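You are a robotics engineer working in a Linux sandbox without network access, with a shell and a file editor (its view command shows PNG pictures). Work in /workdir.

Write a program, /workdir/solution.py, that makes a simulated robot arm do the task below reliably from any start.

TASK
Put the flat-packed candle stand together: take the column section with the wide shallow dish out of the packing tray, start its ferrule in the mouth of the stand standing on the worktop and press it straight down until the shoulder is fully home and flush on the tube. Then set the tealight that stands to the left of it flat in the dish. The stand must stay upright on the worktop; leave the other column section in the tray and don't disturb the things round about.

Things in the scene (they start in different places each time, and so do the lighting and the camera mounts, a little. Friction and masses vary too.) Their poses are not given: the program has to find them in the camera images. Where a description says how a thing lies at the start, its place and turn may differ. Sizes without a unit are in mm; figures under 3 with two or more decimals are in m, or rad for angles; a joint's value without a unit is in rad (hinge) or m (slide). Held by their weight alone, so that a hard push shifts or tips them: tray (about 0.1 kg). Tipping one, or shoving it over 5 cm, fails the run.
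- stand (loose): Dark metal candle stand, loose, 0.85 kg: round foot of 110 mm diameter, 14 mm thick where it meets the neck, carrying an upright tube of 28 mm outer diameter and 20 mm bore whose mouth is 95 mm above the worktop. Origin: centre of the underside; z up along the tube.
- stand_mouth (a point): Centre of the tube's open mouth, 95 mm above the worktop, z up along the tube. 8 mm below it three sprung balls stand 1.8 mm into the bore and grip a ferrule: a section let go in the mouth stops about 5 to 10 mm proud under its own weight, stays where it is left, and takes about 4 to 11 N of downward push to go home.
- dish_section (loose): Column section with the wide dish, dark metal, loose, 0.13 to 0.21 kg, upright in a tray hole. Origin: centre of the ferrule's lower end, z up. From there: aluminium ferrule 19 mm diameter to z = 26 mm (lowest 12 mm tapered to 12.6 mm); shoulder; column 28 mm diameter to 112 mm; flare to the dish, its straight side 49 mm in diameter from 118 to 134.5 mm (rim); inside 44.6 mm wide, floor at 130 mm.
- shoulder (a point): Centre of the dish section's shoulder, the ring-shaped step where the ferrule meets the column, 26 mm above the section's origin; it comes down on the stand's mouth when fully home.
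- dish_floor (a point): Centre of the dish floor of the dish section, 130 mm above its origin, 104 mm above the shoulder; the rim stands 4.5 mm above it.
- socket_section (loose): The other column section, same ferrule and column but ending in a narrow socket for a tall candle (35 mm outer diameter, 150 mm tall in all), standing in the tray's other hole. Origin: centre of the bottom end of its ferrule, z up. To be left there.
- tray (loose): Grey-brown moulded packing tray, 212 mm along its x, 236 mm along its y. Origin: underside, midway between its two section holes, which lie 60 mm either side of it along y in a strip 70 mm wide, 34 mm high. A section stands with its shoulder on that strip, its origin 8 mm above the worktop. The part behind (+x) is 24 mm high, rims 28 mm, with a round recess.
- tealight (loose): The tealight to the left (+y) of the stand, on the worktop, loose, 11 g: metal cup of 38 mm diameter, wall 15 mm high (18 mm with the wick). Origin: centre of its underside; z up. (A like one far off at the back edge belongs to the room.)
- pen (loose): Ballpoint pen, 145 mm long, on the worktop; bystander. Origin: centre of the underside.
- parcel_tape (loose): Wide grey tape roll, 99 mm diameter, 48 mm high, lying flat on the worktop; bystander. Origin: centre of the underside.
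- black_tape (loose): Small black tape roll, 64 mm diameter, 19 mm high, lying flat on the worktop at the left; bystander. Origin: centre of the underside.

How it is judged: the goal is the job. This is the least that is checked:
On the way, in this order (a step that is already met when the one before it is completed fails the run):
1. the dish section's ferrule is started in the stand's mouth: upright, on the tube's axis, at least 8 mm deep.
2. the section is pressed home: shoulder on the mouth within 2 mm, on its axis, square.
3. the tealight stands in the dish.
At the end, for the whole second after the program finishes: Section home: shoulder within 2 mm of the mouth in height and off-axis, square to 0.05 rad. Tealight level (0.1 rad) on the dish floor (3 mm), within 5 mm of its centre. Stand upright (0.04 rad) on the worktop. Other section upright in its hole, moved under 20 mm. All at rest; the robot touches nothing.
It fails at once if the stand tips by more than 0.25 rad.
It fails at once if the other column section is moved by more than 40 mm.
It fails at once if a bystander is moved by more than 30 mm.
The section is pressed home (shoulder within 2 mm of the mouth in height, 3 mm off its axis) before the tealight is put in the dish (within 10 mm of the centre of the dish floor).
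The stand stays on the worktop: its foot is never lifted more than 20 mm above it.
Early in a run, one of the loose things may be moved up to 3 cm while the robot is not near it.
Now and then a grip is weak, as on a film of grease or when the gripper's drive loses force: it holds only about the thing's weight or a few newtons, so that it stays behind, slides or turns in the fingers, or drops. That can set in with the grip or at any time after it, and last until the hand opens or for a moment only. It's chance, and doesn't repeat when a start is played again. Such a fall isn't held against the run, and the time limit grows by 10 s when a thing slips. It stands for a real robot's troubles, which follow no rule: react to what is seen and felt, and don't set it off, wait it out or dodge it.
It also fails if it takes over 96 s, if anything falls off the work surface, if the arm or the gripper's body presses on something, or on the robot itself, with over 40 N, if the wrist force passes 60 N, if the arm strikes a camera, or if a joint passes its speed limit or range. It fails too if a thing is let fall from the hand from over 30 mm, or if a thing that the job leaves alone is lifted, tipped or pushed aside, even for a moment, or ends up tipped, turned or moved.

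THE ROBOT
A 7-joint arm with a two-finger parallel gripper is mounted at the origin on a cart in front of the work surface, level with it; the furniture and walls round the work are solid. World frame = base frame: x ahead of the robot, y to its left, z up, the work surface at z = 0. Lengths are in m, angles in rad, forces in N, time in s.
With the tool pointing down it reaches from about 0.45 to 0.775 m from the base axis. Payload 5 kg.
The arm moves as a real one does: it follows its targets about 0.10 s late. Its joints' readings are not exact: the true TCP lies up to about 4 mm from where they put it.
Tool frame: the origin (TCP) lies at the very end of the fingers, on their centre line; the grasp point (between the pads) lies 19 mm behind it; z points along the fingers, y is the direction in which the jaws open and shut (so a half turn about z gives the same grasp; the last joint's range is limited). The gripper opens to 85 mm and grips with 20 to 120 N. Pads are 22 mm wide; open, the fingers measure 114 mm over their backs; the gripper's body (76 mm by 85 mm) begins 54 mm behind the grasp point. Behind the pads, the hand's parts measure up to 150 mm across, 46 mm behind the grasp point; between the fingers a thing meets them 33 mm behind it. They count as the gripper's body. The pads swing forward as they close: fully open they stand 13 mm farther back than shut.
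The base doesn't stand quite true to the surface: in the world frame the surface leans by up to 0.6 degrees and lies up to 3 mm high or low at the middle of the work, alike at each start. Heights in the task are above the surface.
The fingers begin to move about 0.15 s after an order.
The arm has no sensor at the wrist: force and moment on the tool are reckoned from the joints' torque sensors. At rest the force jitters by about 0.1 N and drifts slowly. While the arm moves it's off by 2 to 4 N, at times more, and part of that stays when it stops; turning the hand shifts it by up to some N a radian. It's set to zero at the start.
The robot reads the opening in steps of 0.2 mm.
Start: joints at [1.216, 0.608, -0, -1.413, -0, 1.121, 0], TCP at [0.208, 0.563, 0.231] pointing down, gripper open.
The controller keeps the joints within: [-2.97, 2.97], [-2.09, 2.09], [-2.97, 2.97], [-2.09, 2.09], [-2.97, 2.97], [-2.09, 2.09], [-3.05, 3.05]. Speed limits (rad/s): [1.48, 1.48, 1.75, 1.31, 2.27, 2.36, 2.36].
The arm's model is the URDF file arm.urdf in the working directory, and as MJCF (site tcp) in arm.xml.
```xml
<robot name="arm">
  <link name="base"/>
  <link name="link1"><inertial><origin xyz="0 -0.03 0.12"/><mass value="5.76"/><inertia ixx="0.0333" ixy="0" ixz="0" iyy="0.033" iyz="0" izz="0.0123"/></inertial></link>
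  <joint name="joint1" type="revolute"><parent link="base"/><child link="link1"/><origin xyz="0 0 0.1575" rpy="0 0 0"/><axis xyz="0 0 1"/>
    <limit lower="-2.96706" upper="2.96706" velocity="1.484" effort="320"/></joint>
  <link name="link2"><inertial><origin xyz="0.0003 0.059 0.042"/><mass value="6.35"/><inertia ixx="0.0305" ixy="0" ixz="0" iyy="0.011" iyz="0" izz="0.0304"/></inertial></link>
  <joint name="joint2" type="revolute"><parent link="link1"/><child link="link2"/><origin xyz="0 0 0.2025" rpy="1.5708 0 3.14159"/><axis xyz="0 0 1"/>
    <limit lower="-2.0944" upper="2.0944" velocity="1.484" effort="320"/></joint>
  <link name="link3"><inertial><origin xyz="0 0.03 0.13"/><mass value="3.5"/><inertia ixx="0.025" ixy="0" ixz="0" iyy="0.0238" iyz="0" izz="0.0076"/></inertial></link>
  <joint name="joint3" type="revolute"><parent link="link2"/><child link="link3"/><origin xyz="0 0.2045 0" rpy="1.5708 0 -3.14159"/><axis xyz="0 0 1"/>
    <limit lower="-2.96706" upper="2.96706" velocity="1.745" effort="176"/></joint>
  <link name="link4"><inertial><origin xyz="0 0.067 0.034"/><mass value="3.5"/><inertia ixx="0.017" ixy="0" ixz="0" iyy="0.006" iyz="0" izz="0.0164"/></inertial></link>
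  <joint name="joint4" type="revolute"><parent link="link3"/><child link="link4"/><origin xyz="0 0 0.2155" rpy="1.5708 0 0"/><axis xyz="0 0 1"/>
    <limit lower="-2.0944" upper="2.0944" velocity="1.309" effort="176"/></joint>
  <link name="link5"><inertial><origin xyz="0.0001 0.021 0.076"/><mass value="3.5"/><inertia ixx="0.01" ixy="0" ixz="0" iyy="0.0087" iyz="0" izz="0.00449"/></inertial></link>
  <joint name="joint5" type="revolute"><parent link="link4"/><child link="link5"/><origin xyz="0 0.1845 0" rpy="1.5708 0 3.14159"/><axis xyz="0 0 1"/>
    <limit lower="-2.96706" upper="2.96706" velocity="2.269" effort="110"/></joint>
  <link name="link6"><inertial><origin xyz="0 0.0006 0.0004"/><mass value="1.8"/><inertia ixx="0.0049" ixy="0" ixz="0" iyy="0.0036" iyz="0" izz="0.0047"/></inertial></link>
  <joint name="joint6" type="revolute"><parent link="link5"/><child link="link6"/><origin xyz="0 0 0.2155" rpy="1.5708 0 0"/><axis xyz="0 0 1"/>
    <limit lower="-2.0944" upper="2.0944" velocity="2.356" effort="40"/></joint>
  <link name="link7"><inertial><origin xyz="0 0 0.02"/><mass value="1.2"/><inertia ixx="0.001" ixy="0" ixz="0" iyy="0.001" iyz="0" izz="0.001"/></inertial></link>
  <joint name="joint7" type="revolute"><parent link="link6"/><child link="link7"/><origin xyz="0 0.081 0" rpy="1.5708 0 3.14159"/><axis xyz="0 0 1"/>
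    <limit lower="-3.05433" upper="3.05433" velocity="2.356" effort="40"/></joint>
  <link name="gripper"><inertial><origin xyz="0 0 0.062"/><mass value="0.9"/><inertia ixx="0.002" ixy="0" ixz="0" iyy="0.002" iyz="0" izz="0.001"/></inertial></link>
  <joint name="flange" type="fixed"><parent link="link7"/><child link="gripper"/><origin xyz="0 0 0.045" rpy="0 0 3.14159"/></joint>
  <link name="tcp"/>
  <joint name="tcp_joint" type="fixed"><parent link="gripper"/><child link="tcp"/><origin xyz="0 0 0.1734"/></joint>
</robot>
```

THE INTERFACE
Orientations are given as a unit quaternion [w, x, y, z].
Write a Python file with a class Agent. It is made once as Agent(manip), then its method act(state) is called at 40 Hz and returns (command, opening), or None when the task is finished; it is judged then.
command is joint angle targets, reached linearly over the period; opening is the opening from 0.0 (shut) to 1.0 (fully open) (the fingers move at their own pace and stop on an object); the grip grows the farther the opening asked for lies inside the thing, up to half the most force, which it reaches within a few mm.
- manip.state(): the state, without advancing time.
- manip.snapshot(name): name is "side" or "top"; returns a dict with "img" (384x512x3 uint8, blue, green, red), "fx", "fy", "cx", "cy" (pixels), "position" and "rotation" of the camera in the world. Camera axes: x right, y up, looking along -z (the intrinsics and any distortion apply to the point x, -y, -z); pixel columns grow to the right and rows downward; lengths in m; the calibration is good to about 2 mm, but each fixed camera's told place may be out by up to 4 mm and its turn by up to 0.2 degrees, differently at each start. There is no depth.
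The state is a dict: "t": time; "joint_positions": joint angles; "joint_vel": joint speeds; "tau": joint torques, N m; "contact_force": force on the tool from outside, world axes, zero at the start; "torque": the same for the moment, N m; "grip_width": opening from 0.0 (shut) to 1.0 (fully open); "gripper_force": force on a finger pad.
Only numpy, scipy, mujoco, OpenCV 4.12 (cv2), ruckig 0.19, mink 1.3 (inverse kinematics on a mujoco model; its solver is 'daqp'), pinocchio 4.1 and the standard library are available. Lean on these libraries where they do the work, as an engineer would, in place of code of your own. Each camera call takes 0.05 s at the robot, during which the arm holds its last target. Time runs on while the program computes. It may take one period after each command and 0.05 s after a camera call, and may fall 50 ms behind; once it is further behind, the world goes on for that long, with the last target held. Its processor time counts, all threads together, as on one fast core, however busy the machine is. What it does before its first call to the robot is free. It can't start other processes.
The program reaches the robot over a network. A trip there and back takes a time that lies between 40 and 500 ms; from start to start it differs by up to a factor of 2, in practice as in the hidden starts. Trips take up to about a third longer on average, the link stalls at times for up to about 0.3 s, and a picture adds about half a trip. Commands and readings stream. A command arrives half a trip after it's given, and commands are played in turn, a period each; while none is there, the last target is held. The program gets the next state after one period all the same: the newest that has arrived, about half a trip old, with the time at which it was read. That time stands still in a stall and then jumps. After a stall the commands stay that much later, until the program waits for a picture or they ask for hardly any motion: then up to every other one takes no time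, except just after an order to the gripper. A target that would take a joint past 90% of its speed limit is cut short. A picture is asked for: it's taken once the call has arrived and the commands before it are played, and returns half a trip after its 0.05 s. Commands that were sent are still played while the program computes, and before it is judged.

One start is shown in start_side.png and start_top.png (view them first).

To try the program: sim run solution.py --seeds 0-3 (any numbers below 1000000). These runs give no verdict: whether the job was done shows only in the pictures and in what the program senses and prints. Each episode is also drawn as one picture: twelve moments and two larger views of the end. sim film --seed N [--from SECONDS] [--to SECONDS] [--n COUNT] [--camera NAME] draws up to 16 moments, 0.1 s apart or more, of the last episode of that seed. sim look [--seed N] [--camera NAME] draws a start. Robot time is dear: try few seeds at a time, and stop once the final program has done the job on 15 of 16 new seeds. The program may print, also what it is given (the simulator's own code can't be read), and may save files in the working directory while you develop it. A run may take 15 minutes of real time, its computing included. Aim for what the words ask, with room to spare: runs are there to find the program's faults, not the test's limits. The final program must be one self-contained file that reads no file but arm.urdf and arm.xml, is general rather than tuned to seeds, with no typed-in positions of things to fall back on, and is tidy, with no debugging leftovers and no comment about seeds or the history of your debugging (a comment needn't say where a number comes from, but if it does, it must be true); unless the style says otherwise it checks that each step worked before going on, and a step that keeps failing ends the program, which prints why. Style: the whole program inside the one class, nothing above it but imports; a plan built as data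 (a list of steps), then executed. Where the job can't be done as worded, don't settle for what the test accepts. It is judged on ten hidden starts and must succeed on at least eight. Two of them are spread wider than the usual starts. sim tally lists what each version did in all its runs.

View /workdir/start_side.png

View /workdir/start_top.png

```bash
cd /workdir; ls -la; cat arm.xml; sim --help; nproc; python -V
```

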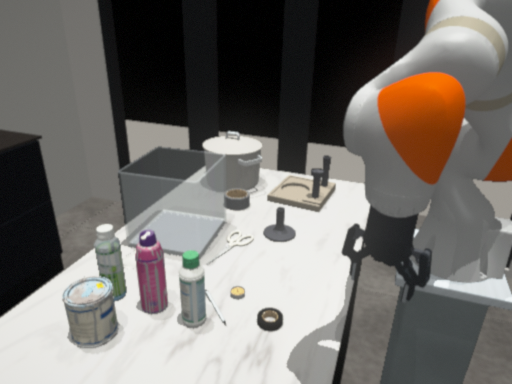

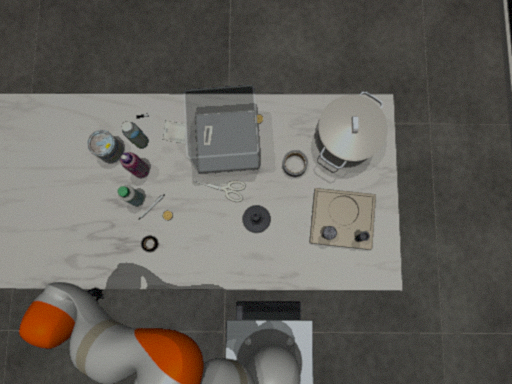

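```text
total 584
drwxr-xr-x  3 agent agent   4096 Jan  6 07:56 .
drwxr-xr-x 23 root  root    4096 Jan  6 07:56 ..
-rw-r--r--  1 agent agent   3293 Jan  1  1970 arm.urdf
-rw-r--r--  1 agent agent   2247 Jan  1  1970 arm.xml
drwxr-xr-x  2 agent agent   4096 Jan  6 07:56 pics
-rw-r--r--  1 agent agent 247313 Jan  1  1970 start_side.png
-rw-r--r--  1 agent agent 325516 Jan  1  1970 start_top.png
<mujoco model="arm">
  <compiler angle="radian" eulerseq="XYZ"/>
  <worldbody>
    <body name="link1" pos="0 0 0.1575" euler="0 0 0">
      <joint name="joint1" axis="0 0 1" range="-2.96706 2.96706" armature="6.59"/>
      <inertial pos="0 -0.03 0.12" mass="5.76" fullinertia="0.0333 0.033 0.0123 0 0 0"/>
      <body name="link2" pos="0 0 0.2025" euler="1.5708 0 3.14159">
        <joint name="joint2" axis="0 0 1" range="-2.0944 2.0944" armature="6.58"/>
        <inertial pos="0.0003 0.059 0.042" mass="6.35" fullinertia="0.0305 0.011 0.0304 0 0 0"/>
        <body name="link3" pos="0 0.2045 0" euler="1.5708 0 -3.14159">
          <joint name="joint3" axis="0 0 1" range="-2.96706 2.96706" armature="3.12"/>
          <inertial pos="0 0.03 0.13" mass="3.5" fullinertia="0.025 0.0238 0.0076 0 0 0"/>
          <body name="link4" pos="0 0 0.2155" euler="1.5708 0 0">
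            <joint name="joint4" axis="0 0 1" range="-2.0944 2.0944" armature="3.12"/>
            <inertial pos="0 0.067 0.034" mass="3.5" fullinertia="0.017 0.006 0.0164 0 0 0"/>
            <body name="link5" pos="0 0.1845 0" euler="1.5708 0 3.14159">
              <joint name="joint5" axis="0 0 1" range="-2.96706 2.96706" armature="1.76"/>
              <inertial pos="0.0001 0.021 0.076" mass="3.5" fullinertia="0.01 0.0087 0.00449 0 0 0"/>
              <body name="link6" pos="0 0 0.2155" euler="1.5708 0 0">
                <joint name="joint6" axis="0 0 1" range="-2.0944 2.0944" armature="0.512"/>
                <inertial pos="0 0.0006 0.0004" mass="1.8" fullinertia="0.0049 0.0036 0.0047 0 0 0"/>
                <body name="link7" pos="0 0.081 0" euler="1.5708 0 3.14159">
                  <joint name="joint7" axis="0 0 1" range="-3.05433 3.05433" armature="0.504"/>
                  <inertial pos="0 0 0.02" mass="1.2" fullinertia="0.001 0.001 0.001 0 0 0"/>
                  <body name="gripper" pos="0 0 0.045" euler="0 0 3.14159">
                    <inertial pos="0 0 0.062" mass="0.9" diaginertia="0.002 0.002 0.001"/>
                    <site name="tcp" pos="0 0 0.1734"/>
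                  </body>
                </body>
              </body>
            </body>
          </body>
        </body>
      </body>
    </body>
  </worldbody>
</mujoco>usage: sim [-h] {run,look,film,tally} ...

positional arguments:
  {run,look,film,tally}

options:
  -h, --help            show this help message and exit
4
Python 3.13.15
```

```bash
cd /workdir; for c in run look film tally; do sim $c --help; done; ls pics; sim tally
```

```bash
cd /workdir; python -c "
import cv2
a=cv2.imread('start_top.png');b=cv2.imread('start_side.png')
cv2.imwrite('/tmp/t.png',cv2.resize(a[140:290,130:410],None,fx=5,fy=5,interpolation=cv2.INTER_CUBIC))
cv2.imwrite('/tmp/s.png',cv2.resize(b[140:320,190:370],None,fx=6,fy=6,interpolation=cv2.INTER_CUBIC))
"
```

View /tmp/t.png

View /tmp/s.png

```text
usage: sim run [-h] [--seeds SEEDS] [--film] program

positional arguments:
  program

options:
  -h, --help     show this help message and exit
  --seeds SEEDS
  --film
usage: sim look [-h] [--seed SEED] [--camera CAMERA]

options:
  -h, --help       show this help message and exit
  --seed SEED
  --camera CAMERA
usage: sim film [-h] [--seed SEED] [--from START] [--to STOP] [--n N]
                [--camera CAMERA]

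options:
  -h, --help       show this help message and exit
  --seed SEED
  --from START
  --to STOP
  --n N
  --camera CAMERA
usage: sim tally [-h] [program]

positional arguments:
  program

options:
  -h, --help  show this help message and exit
no runs yet
```

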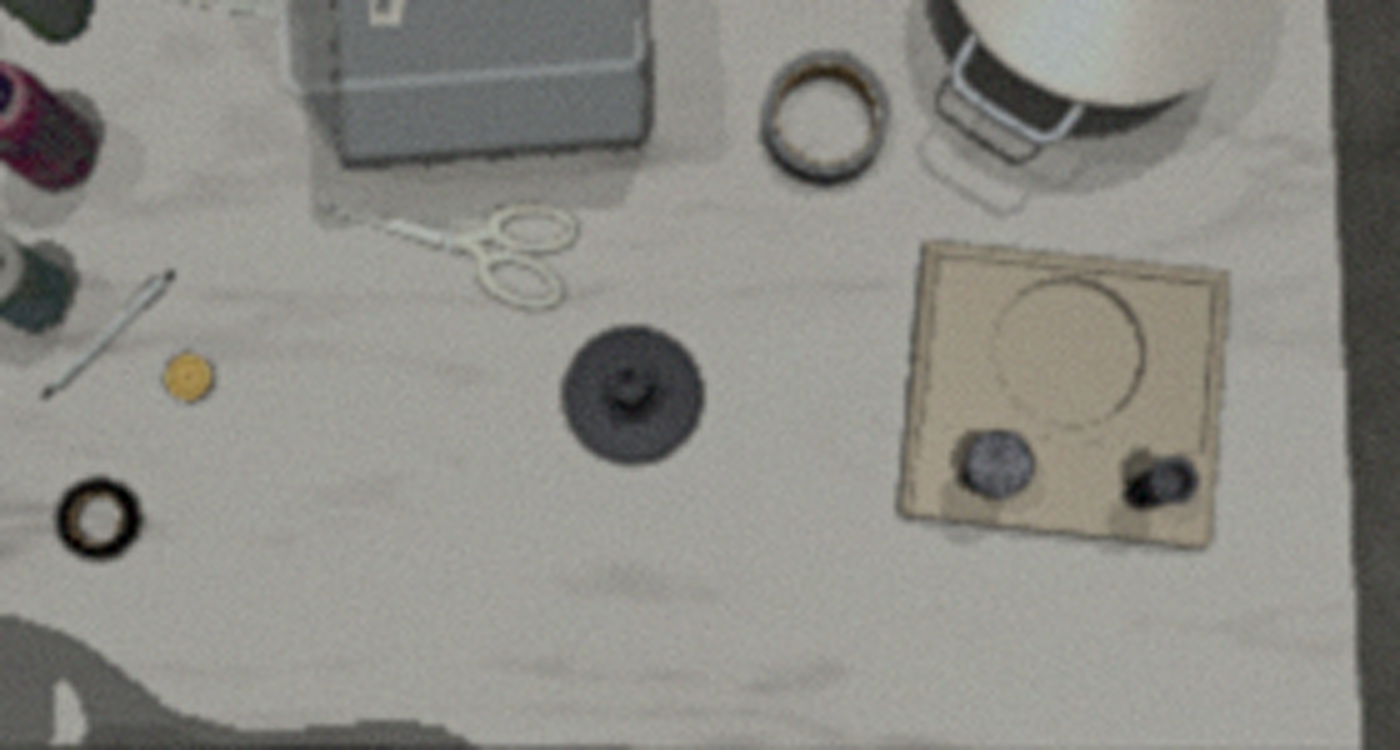

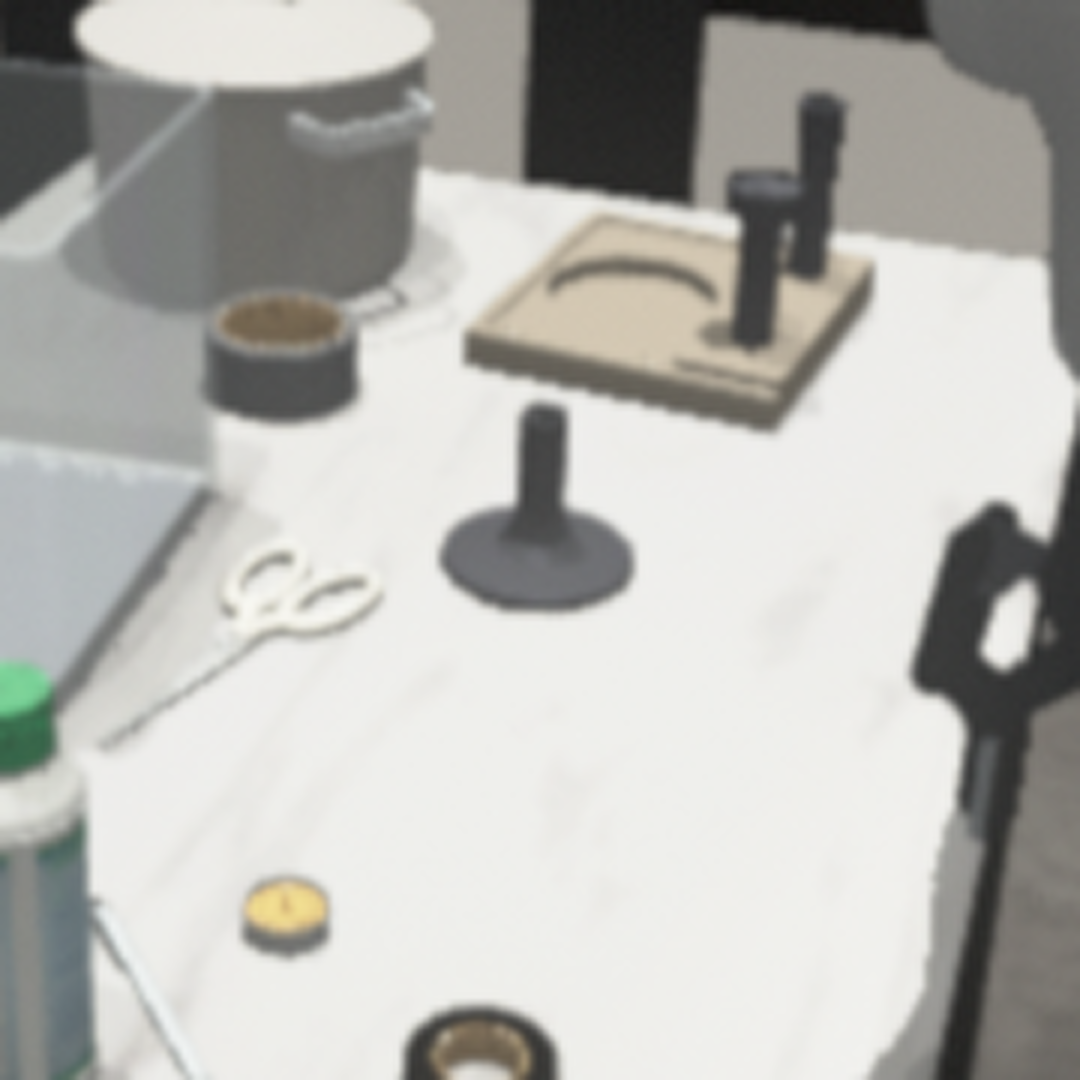

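```bash
cd /workdir; for s in 0 1 2 3 4 5 6 7 8 9 10 11; do sim look --seed $s; done; ls pics
```

```text
picture: /workdir/pics/look_1.png
picture: /workdir/pics/look_2.png
picture: /workdir/pics/look_3.png
picture: /workdir/pics/look_4.png
picture: /workdir/pics/look_5.png
picture: /workdir/pics/look_6.png
picture: /workdir/pics/look_7.png
picture: /workdir/pics/look_8.png
picture: /workdir/pics/look_9.png
picture: /workdir/pics/look_10.png
picture: /workdir/pics/look_11.png
picture: /workdir/pics/look_12.png
look_1.png
look_10.png
look_11.png
look_12.png
look_2.png
look_3.png
look_4.png
look_5.png
look_6.png
look_7.png
look_8.png
look_9.png
```

```bash
cd /workdir; python -c "
import cv2
print(cv2.imread('pics/look_1.png').shape)"
```

View /workdir/pics/look_1.png

```text
(384, 512, 3)
```

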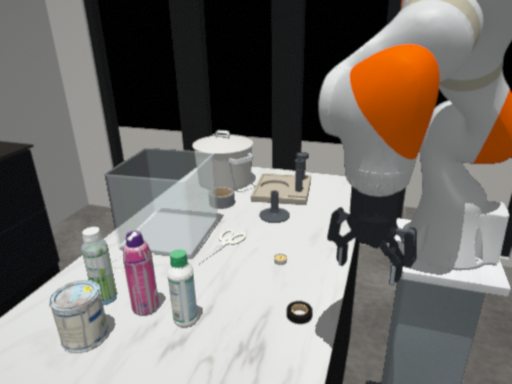

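```bash
cd /workdir; mkdir -p dev/looks; for s in $(seq 0 11); do cp pics/look_$((s+1)).png dev/looks/side_$s.png; done
for s in $(seq 0 23); do p=$(sim look --seed $s --camera top | awk '{print $2}'); cp $p dev/looks/top_$s.png; done
for s in $(seq 12 23); do p=$(sim look --seed $s --camera side | awk '{print $2}'); cp $p dev/looks/side_$s.png; done
python -c "
import cv2,numpy as np
T=[cv2.resize(cv2.imread(f'dev/looks/top_{s}.png')[130:310,110:430],None,fx=1.5,fy=1.5,interpolation=cv2.INTER_CUBIC) for s in range(24)]
cv2.imwrite('/tmp/t.png',np.vstack([np.hstack(T[i:i+4]) for i in range(0,24,4)]))
T=[cv2.resize(cv2.imread(f'dev/looks/side_{s}.png')[130:340,170:380],None,fx=1.5,fy=1.5,interpolation=cv2.INTER_CUBIC) for s in range(24)]
cv2.imwrite('/tmp/s.png',np.vstack([np.hstack(T[i:i+6]) for i in range(0,24,6)]))
"
```

View /tmp/t.png

View /tmp/s.png

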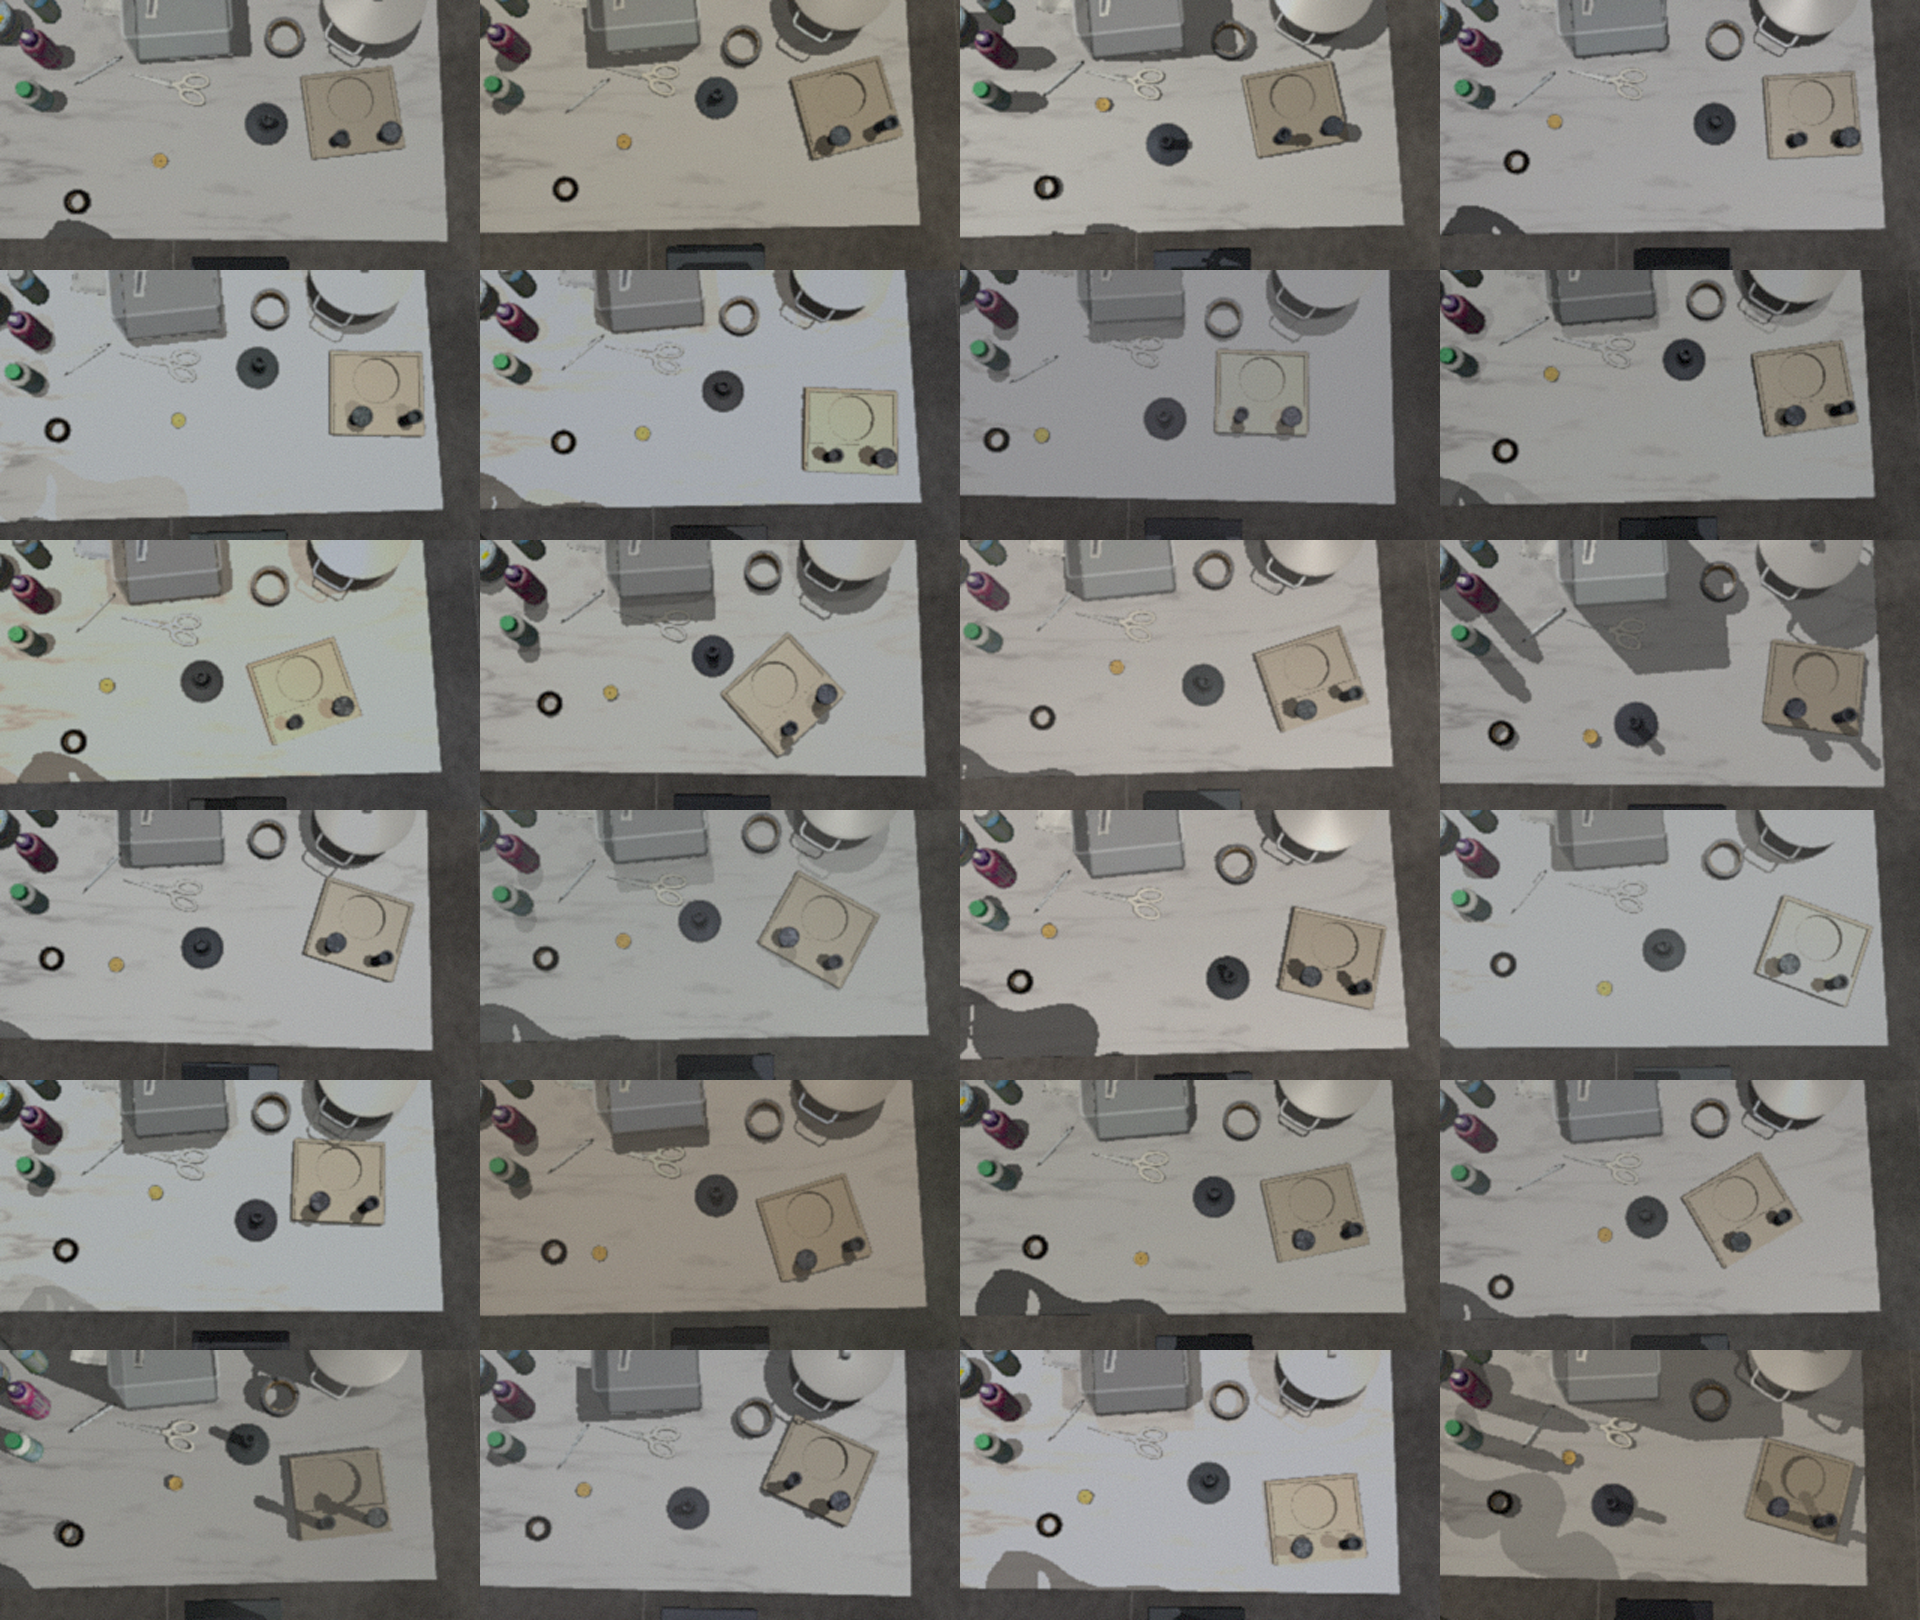

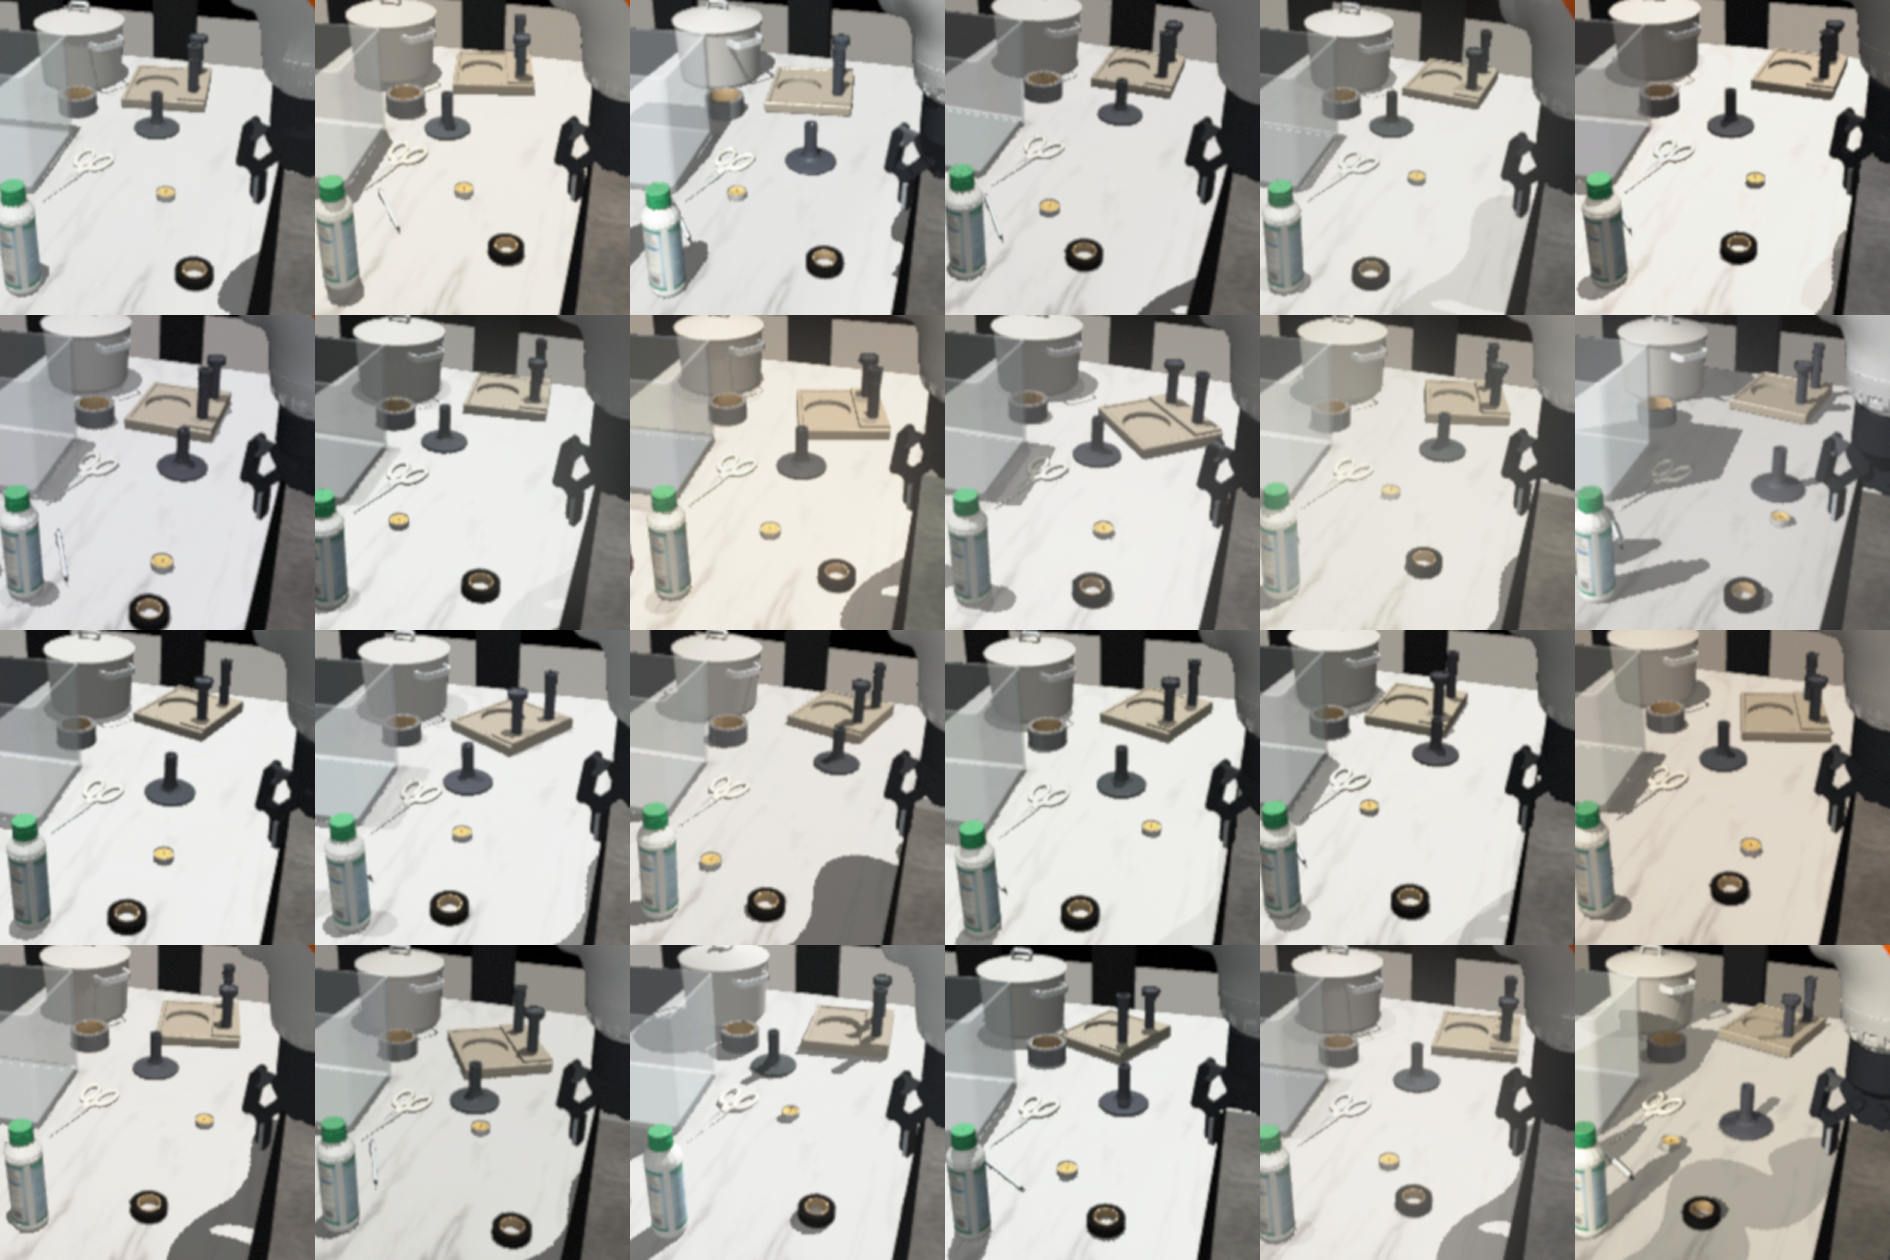

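```bash
cd /workdir; mkdir -p dev/data; cat > dev/probe0.py <<'E'
import numpy as np, pickle, time, os
class Agent:
    def __init__(s, manip):
        s.m=manip; s.g=s.run()
    def run(s):
        st=s.m.state(); print(st)
        q=np.array(st['joint_positions'])
        out={}
        for n in ('top','side','top','side'):
            t0=s.m.state()['t']
            out.setdefault(n,[]).append(s.m.snapshot(n))
            print(n,t0,s.m.state()['t'])
        for n in out: print(n,{k:v for k,v in out[n][0].items() if k!='img'})
        pickle.dump(out,open(f'/workdir/dev/data/start_{time.time_ns()}_{os.getpid()}.pkl','wb'))
        L=[]
        for i in range(40):
            qq=q.copy(); qq[6]+=0.02*(i>=5)
            st=yield qq,1.0
            L.append((round(st['t'],3),round(st['joint_positions'][6],4)))
        print(L)
    def act(s,st):
        try: return s.g.send(st if hasattr(s,'go') else None)
        except StopIteration: return None
        finally: s.go=1
E
time sim run dev/probe0.py --seeds 2; ls dev/data
```

```text
seed 2: ran (3.9 s)
  peaks (forces smoothed over 0.04 s; joint_speed as a share of its limit): {'wrist_N': 0.03, 'joint_speed': 0.08}
  printed:
    {'t': 0.0, 'joint_positions': array([ 1.21600776e+00,  6.07802693e-01,  4.33313895e-06, -1.41319849e+00,
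           -4.13557880e-06,  1.12060738e+00,  1.27117095e-06]), 'joint_vel': array([ 0.00036357,  0.00013367,  0.00035772, -0.00046679,  0.00032114,
            0.00052801,  0.00012903]), 'tau': array([ 4.15258745e-01, -5.80751111e+01, -2.69806041e-01,  2.38928712e+01,
           -6.15422263e-01,  1.34356736e-02, -6.67417677e-03]), 'contact_force': array([0., 0., 0.]), 'torque': array([ 0.00081471,  0.00425041, -0.00231493]), 'gripper_force': 0.0, 'grip_width': 1.0011475409836064}
    top 0.0 0.2667
    side 0.2667 0.625
    top 0.625 1.0083
    side 1.0083 1.3833
    top {'fx': 453.7850014975791, 'fy': 453.7850014975791, 'cx': 262.6075277622816, 'cy': 194.4449425844989, 'position': array([0.30330823, 0.03510065, 1.74101569]), 'rotation': array([-0.69421472, -0.06080909,  0.06069605,  0.7146217 ])}
    side {'fx': 400.43688146773246, 'fy': 400.43688146773246, 'cx': 258.4162228866448, 'cy': 192.79836622512286, 'position': array([0.21698801, 1.16499745, 0.67218996]), 'rotation': array([-0.12775586, -0.09705674,  0.52724712,  0.83442729])}
    [(1.408, np.float64(0.0)), (1.433, np.float64(-0.0)), (1.458, np.float64(-0.0)), (1.475, np.float64(0.0)), (1.5, np.float64(-0.0)), (1.533, np.float64(0.0)), (1.558, np.float64(0.0)), (1.575, np.float64(0.0)), (1.608, np.float64(-0.0)), (1.633, np.float64(0.0)), (1.65, np.float64(-0.0)), (1.683, np.float64(0.0)), (1.7, np.float64(0.0)), (1.733, np.float64(0.0)), (1.758, np.float64(0.0011)), (1.783, np.float64(0.0052)), (1.792, np.float64(0.0068)), (1.825, np.float64(0.0122)), (1.85, np.float64(0.0149)), (1.875, np.float64(0.0168)), (1.9, np.float64(0.0179)), (1.933, np.float64(0.0188)), (1.958, np.float64(0.0193)), (1.983, np.float64(0.0195)), (1.992, np.float64(0.0196)), (2.033, np.float64(0.0198)), (2.05, np.float64(0.0199)), (2.083, np.float64(0.0199)), (2.1, np.float64(0.0199)), (2.133, np.float64(0.02)), (2.158, np.float64(0.02)), (2.183, np.float64(0.02)), (2.208, np.float64(0.02)), (2.233, np.float64(0.02)), (2.25, np.float64(0.02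)), (2.283, np.float64(0.02)), (2.3, np.float64(0.02)), (2.325, np.float64(0.02)), (2.35, np.float64(0.02)), (2.375, np.float64(0.02))]
seed 2 drawn, picture: /workdir/pics/film_1_2.png
1 run
start_1799222691826264257_1611.pkl

real	0m18.263s
user	0m0.047s
sys	0m0.016s
```

```bash
cd /workdir; mv dev/data/start_*.pkl dev/data/s2.pkl; cat > dev/probe1.py <<'E'
import numpy as np, pickle, time, os
class Agent:
    def __init__(s, manip): s.m=manip
    def act(s,st):
        out={n:[s.m.snapshot(n)] for n in ('top','side')}
        f=f'/workdir/dev/data/start_{time.time_ns()}.pkl'
        pickle.dump(out,open(f,'wb')); print('FILE',f, s.m.state()['t'], out['top'][0]['position'],out['side'][0]['position'])
E
sim run dev/probe1.py --seeds 0,9,11,16,20,21,23 > /tmp/o.txt 2>&1; cat /tmp/o.txt
```

View /workdir/pics/film_1_2.png

```text
seed 0: ran (2.04 s)
  peaks (forces smoothed over 0.04 s; joint_speed as a share of its limit): {'wrist_N': 0.03, 'joint_speed': 0.0}
  printed:
    FILE /workdir/dev/data/start_1799222721251500491.pkl 0.6333 [0.31669874 0.05300749 1.71728527] [0.19505474 1.16600271 0.65434244]
seed 9: ran (2.1 s)
  peaks (forces smoothed over 0.04 s; joint_speed as a share of its limit): {'wrist_N': 0.03, 'joint_speed': 0.0}
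  printed:
    FILE /workdir/dev/data/start_1799222721984286799.pkl 0.6833 [0.29072102 0.0347894  1.73716438] [0.21415009 1.14566061 0.66214836]
seed 11: ran (1.82 s)
  peaks (forces smoothed over 0.04 s; joint_speed as a share of its limit): {'wrist_N': 0.03, 'joint_speed': 0.0}
  printed:
    FILE /workdir/dev/data/start_1799222721882563652.pkl 0.45 [0.29656689 0.0391424  1.71142893] [0.19959001 1.16351591 0.65725117]
seed 16: ran (1.88 s)
  peaks (forces smoothed over 0.04 s; joint_speed as a share of its limit): {'wrist_N': 0.03, 'joint_speed': 0.0}
  printed:
    FILE /workdir/dev/data/start_1799222722078452334.pkl 0.5083 [0.29327472 0.03583377 1.74203628] [0.22863069 1.15800664 0.67140585]
seed 20: ran (2.12 s)
  peaks (forces smoothed over 0.04 s; joint_speed as a share of its limit): {'wrist_N': 0.03, 'joint_speed': 0.0}
  printed:
    FILE /workdir/dev/data/start_1799222727766617726.pkl 0.7 [0.32436793 0.04740965 1.73634187] [0.2130426  1.15174015 0.68602651]
seed 21: ran (1.99 s)
  peaks (forces smoothed over 0.04 s; joint_speed as a share of its limit): {'wrist_N': 0.03, 'joint_speed': 0.0}
  printed:
    FILE /workdir/dev/data/start_1799222728862408629.pkl 0.5917 [0.31696885 0.0297693  1.7462883 ] [0.21460309 1.17856873 0.64568106]
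seed 23: ran (1.95 s)
  peaks (forces smoothed over 0.04 s; joint_speed as a share of its limit): {'wrist_N': 0.03, 'joint_speed': 0.0}
  printed:
    FILE /workdir/dev/data/start_1799222730050286813.pkl 0.5583 [0.30154375 0.04273833 1.74086673] [0.20839557 1.16495358 0.66348358]
7 run
```

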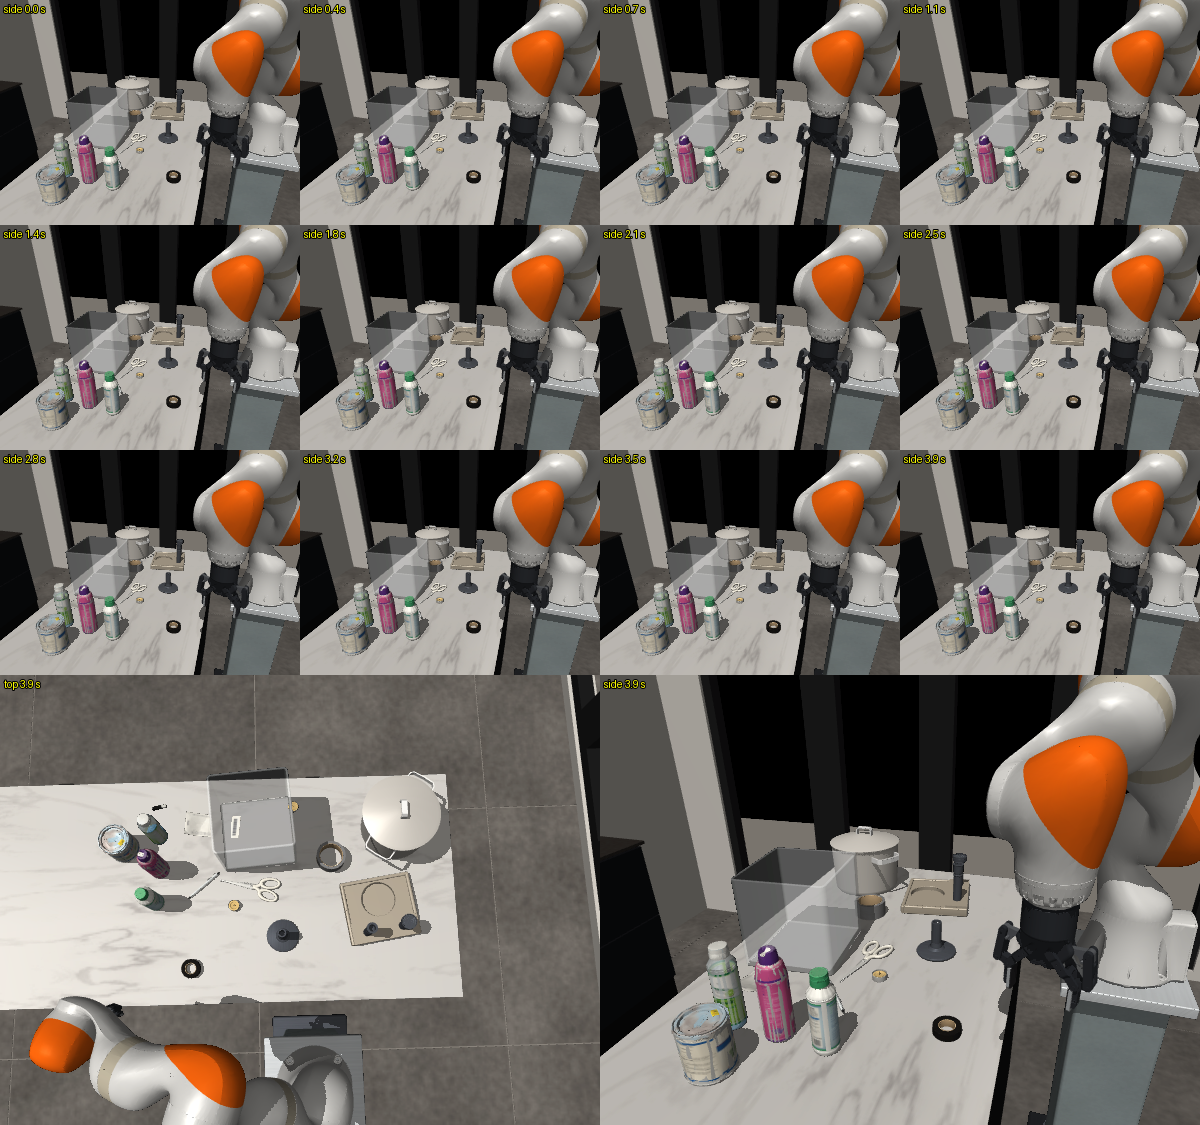

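```bash
cd /workdir; python - <<'E'
import re,os
t=open('/tmp/o.txt').read()
for s,f in re.findall(r'seed (\d+): ran.*?FILE (\S+)',t,re.S): os.rename(f,f'dev/data/s{s}.pkl')
import pickle,cv2,numpy as np
from scipy.spatial.transform import Rotation as Ro
def proj(c,P):
    R=Ro.from_quat(c['rotation'],scalar_first=True).as_matrix()
    p=(P-c['position'])@R
    return np.stack([c['cx']+c['fx']*p[...,0]/-p[...,2],c['cy']-c['fy']*p[...,1]/-p[...,2]],-1)
T=[]
for s in (0,2,9,11,16,20,21,23):
    c=pickle.load(open(f'dev/data/s{s}.pkl','rb'))['top'][0]
    X,Y=np.meshgrid(np.arange(.85,.35,-.001),np.arange(.45,-.5,-.001),indexing='ij')
    uv=proj(c,np.stack([X,Y,0*X],-1)).astype(np.float32)
    im=cv2.remap(c['img'],uv[...,0],uv[...,1],cv2.INTER_CUBIC)
    im=np.clip(im*1.4,0,255).astype(np.uint8)
    T.append(im[:500,:950])
cv2.imwrite('/tmp/t.png',np.vstack([np.hstack(T[i:i+2]) for i in range(0,8,2)]))
E
```

View /tmp/t.png

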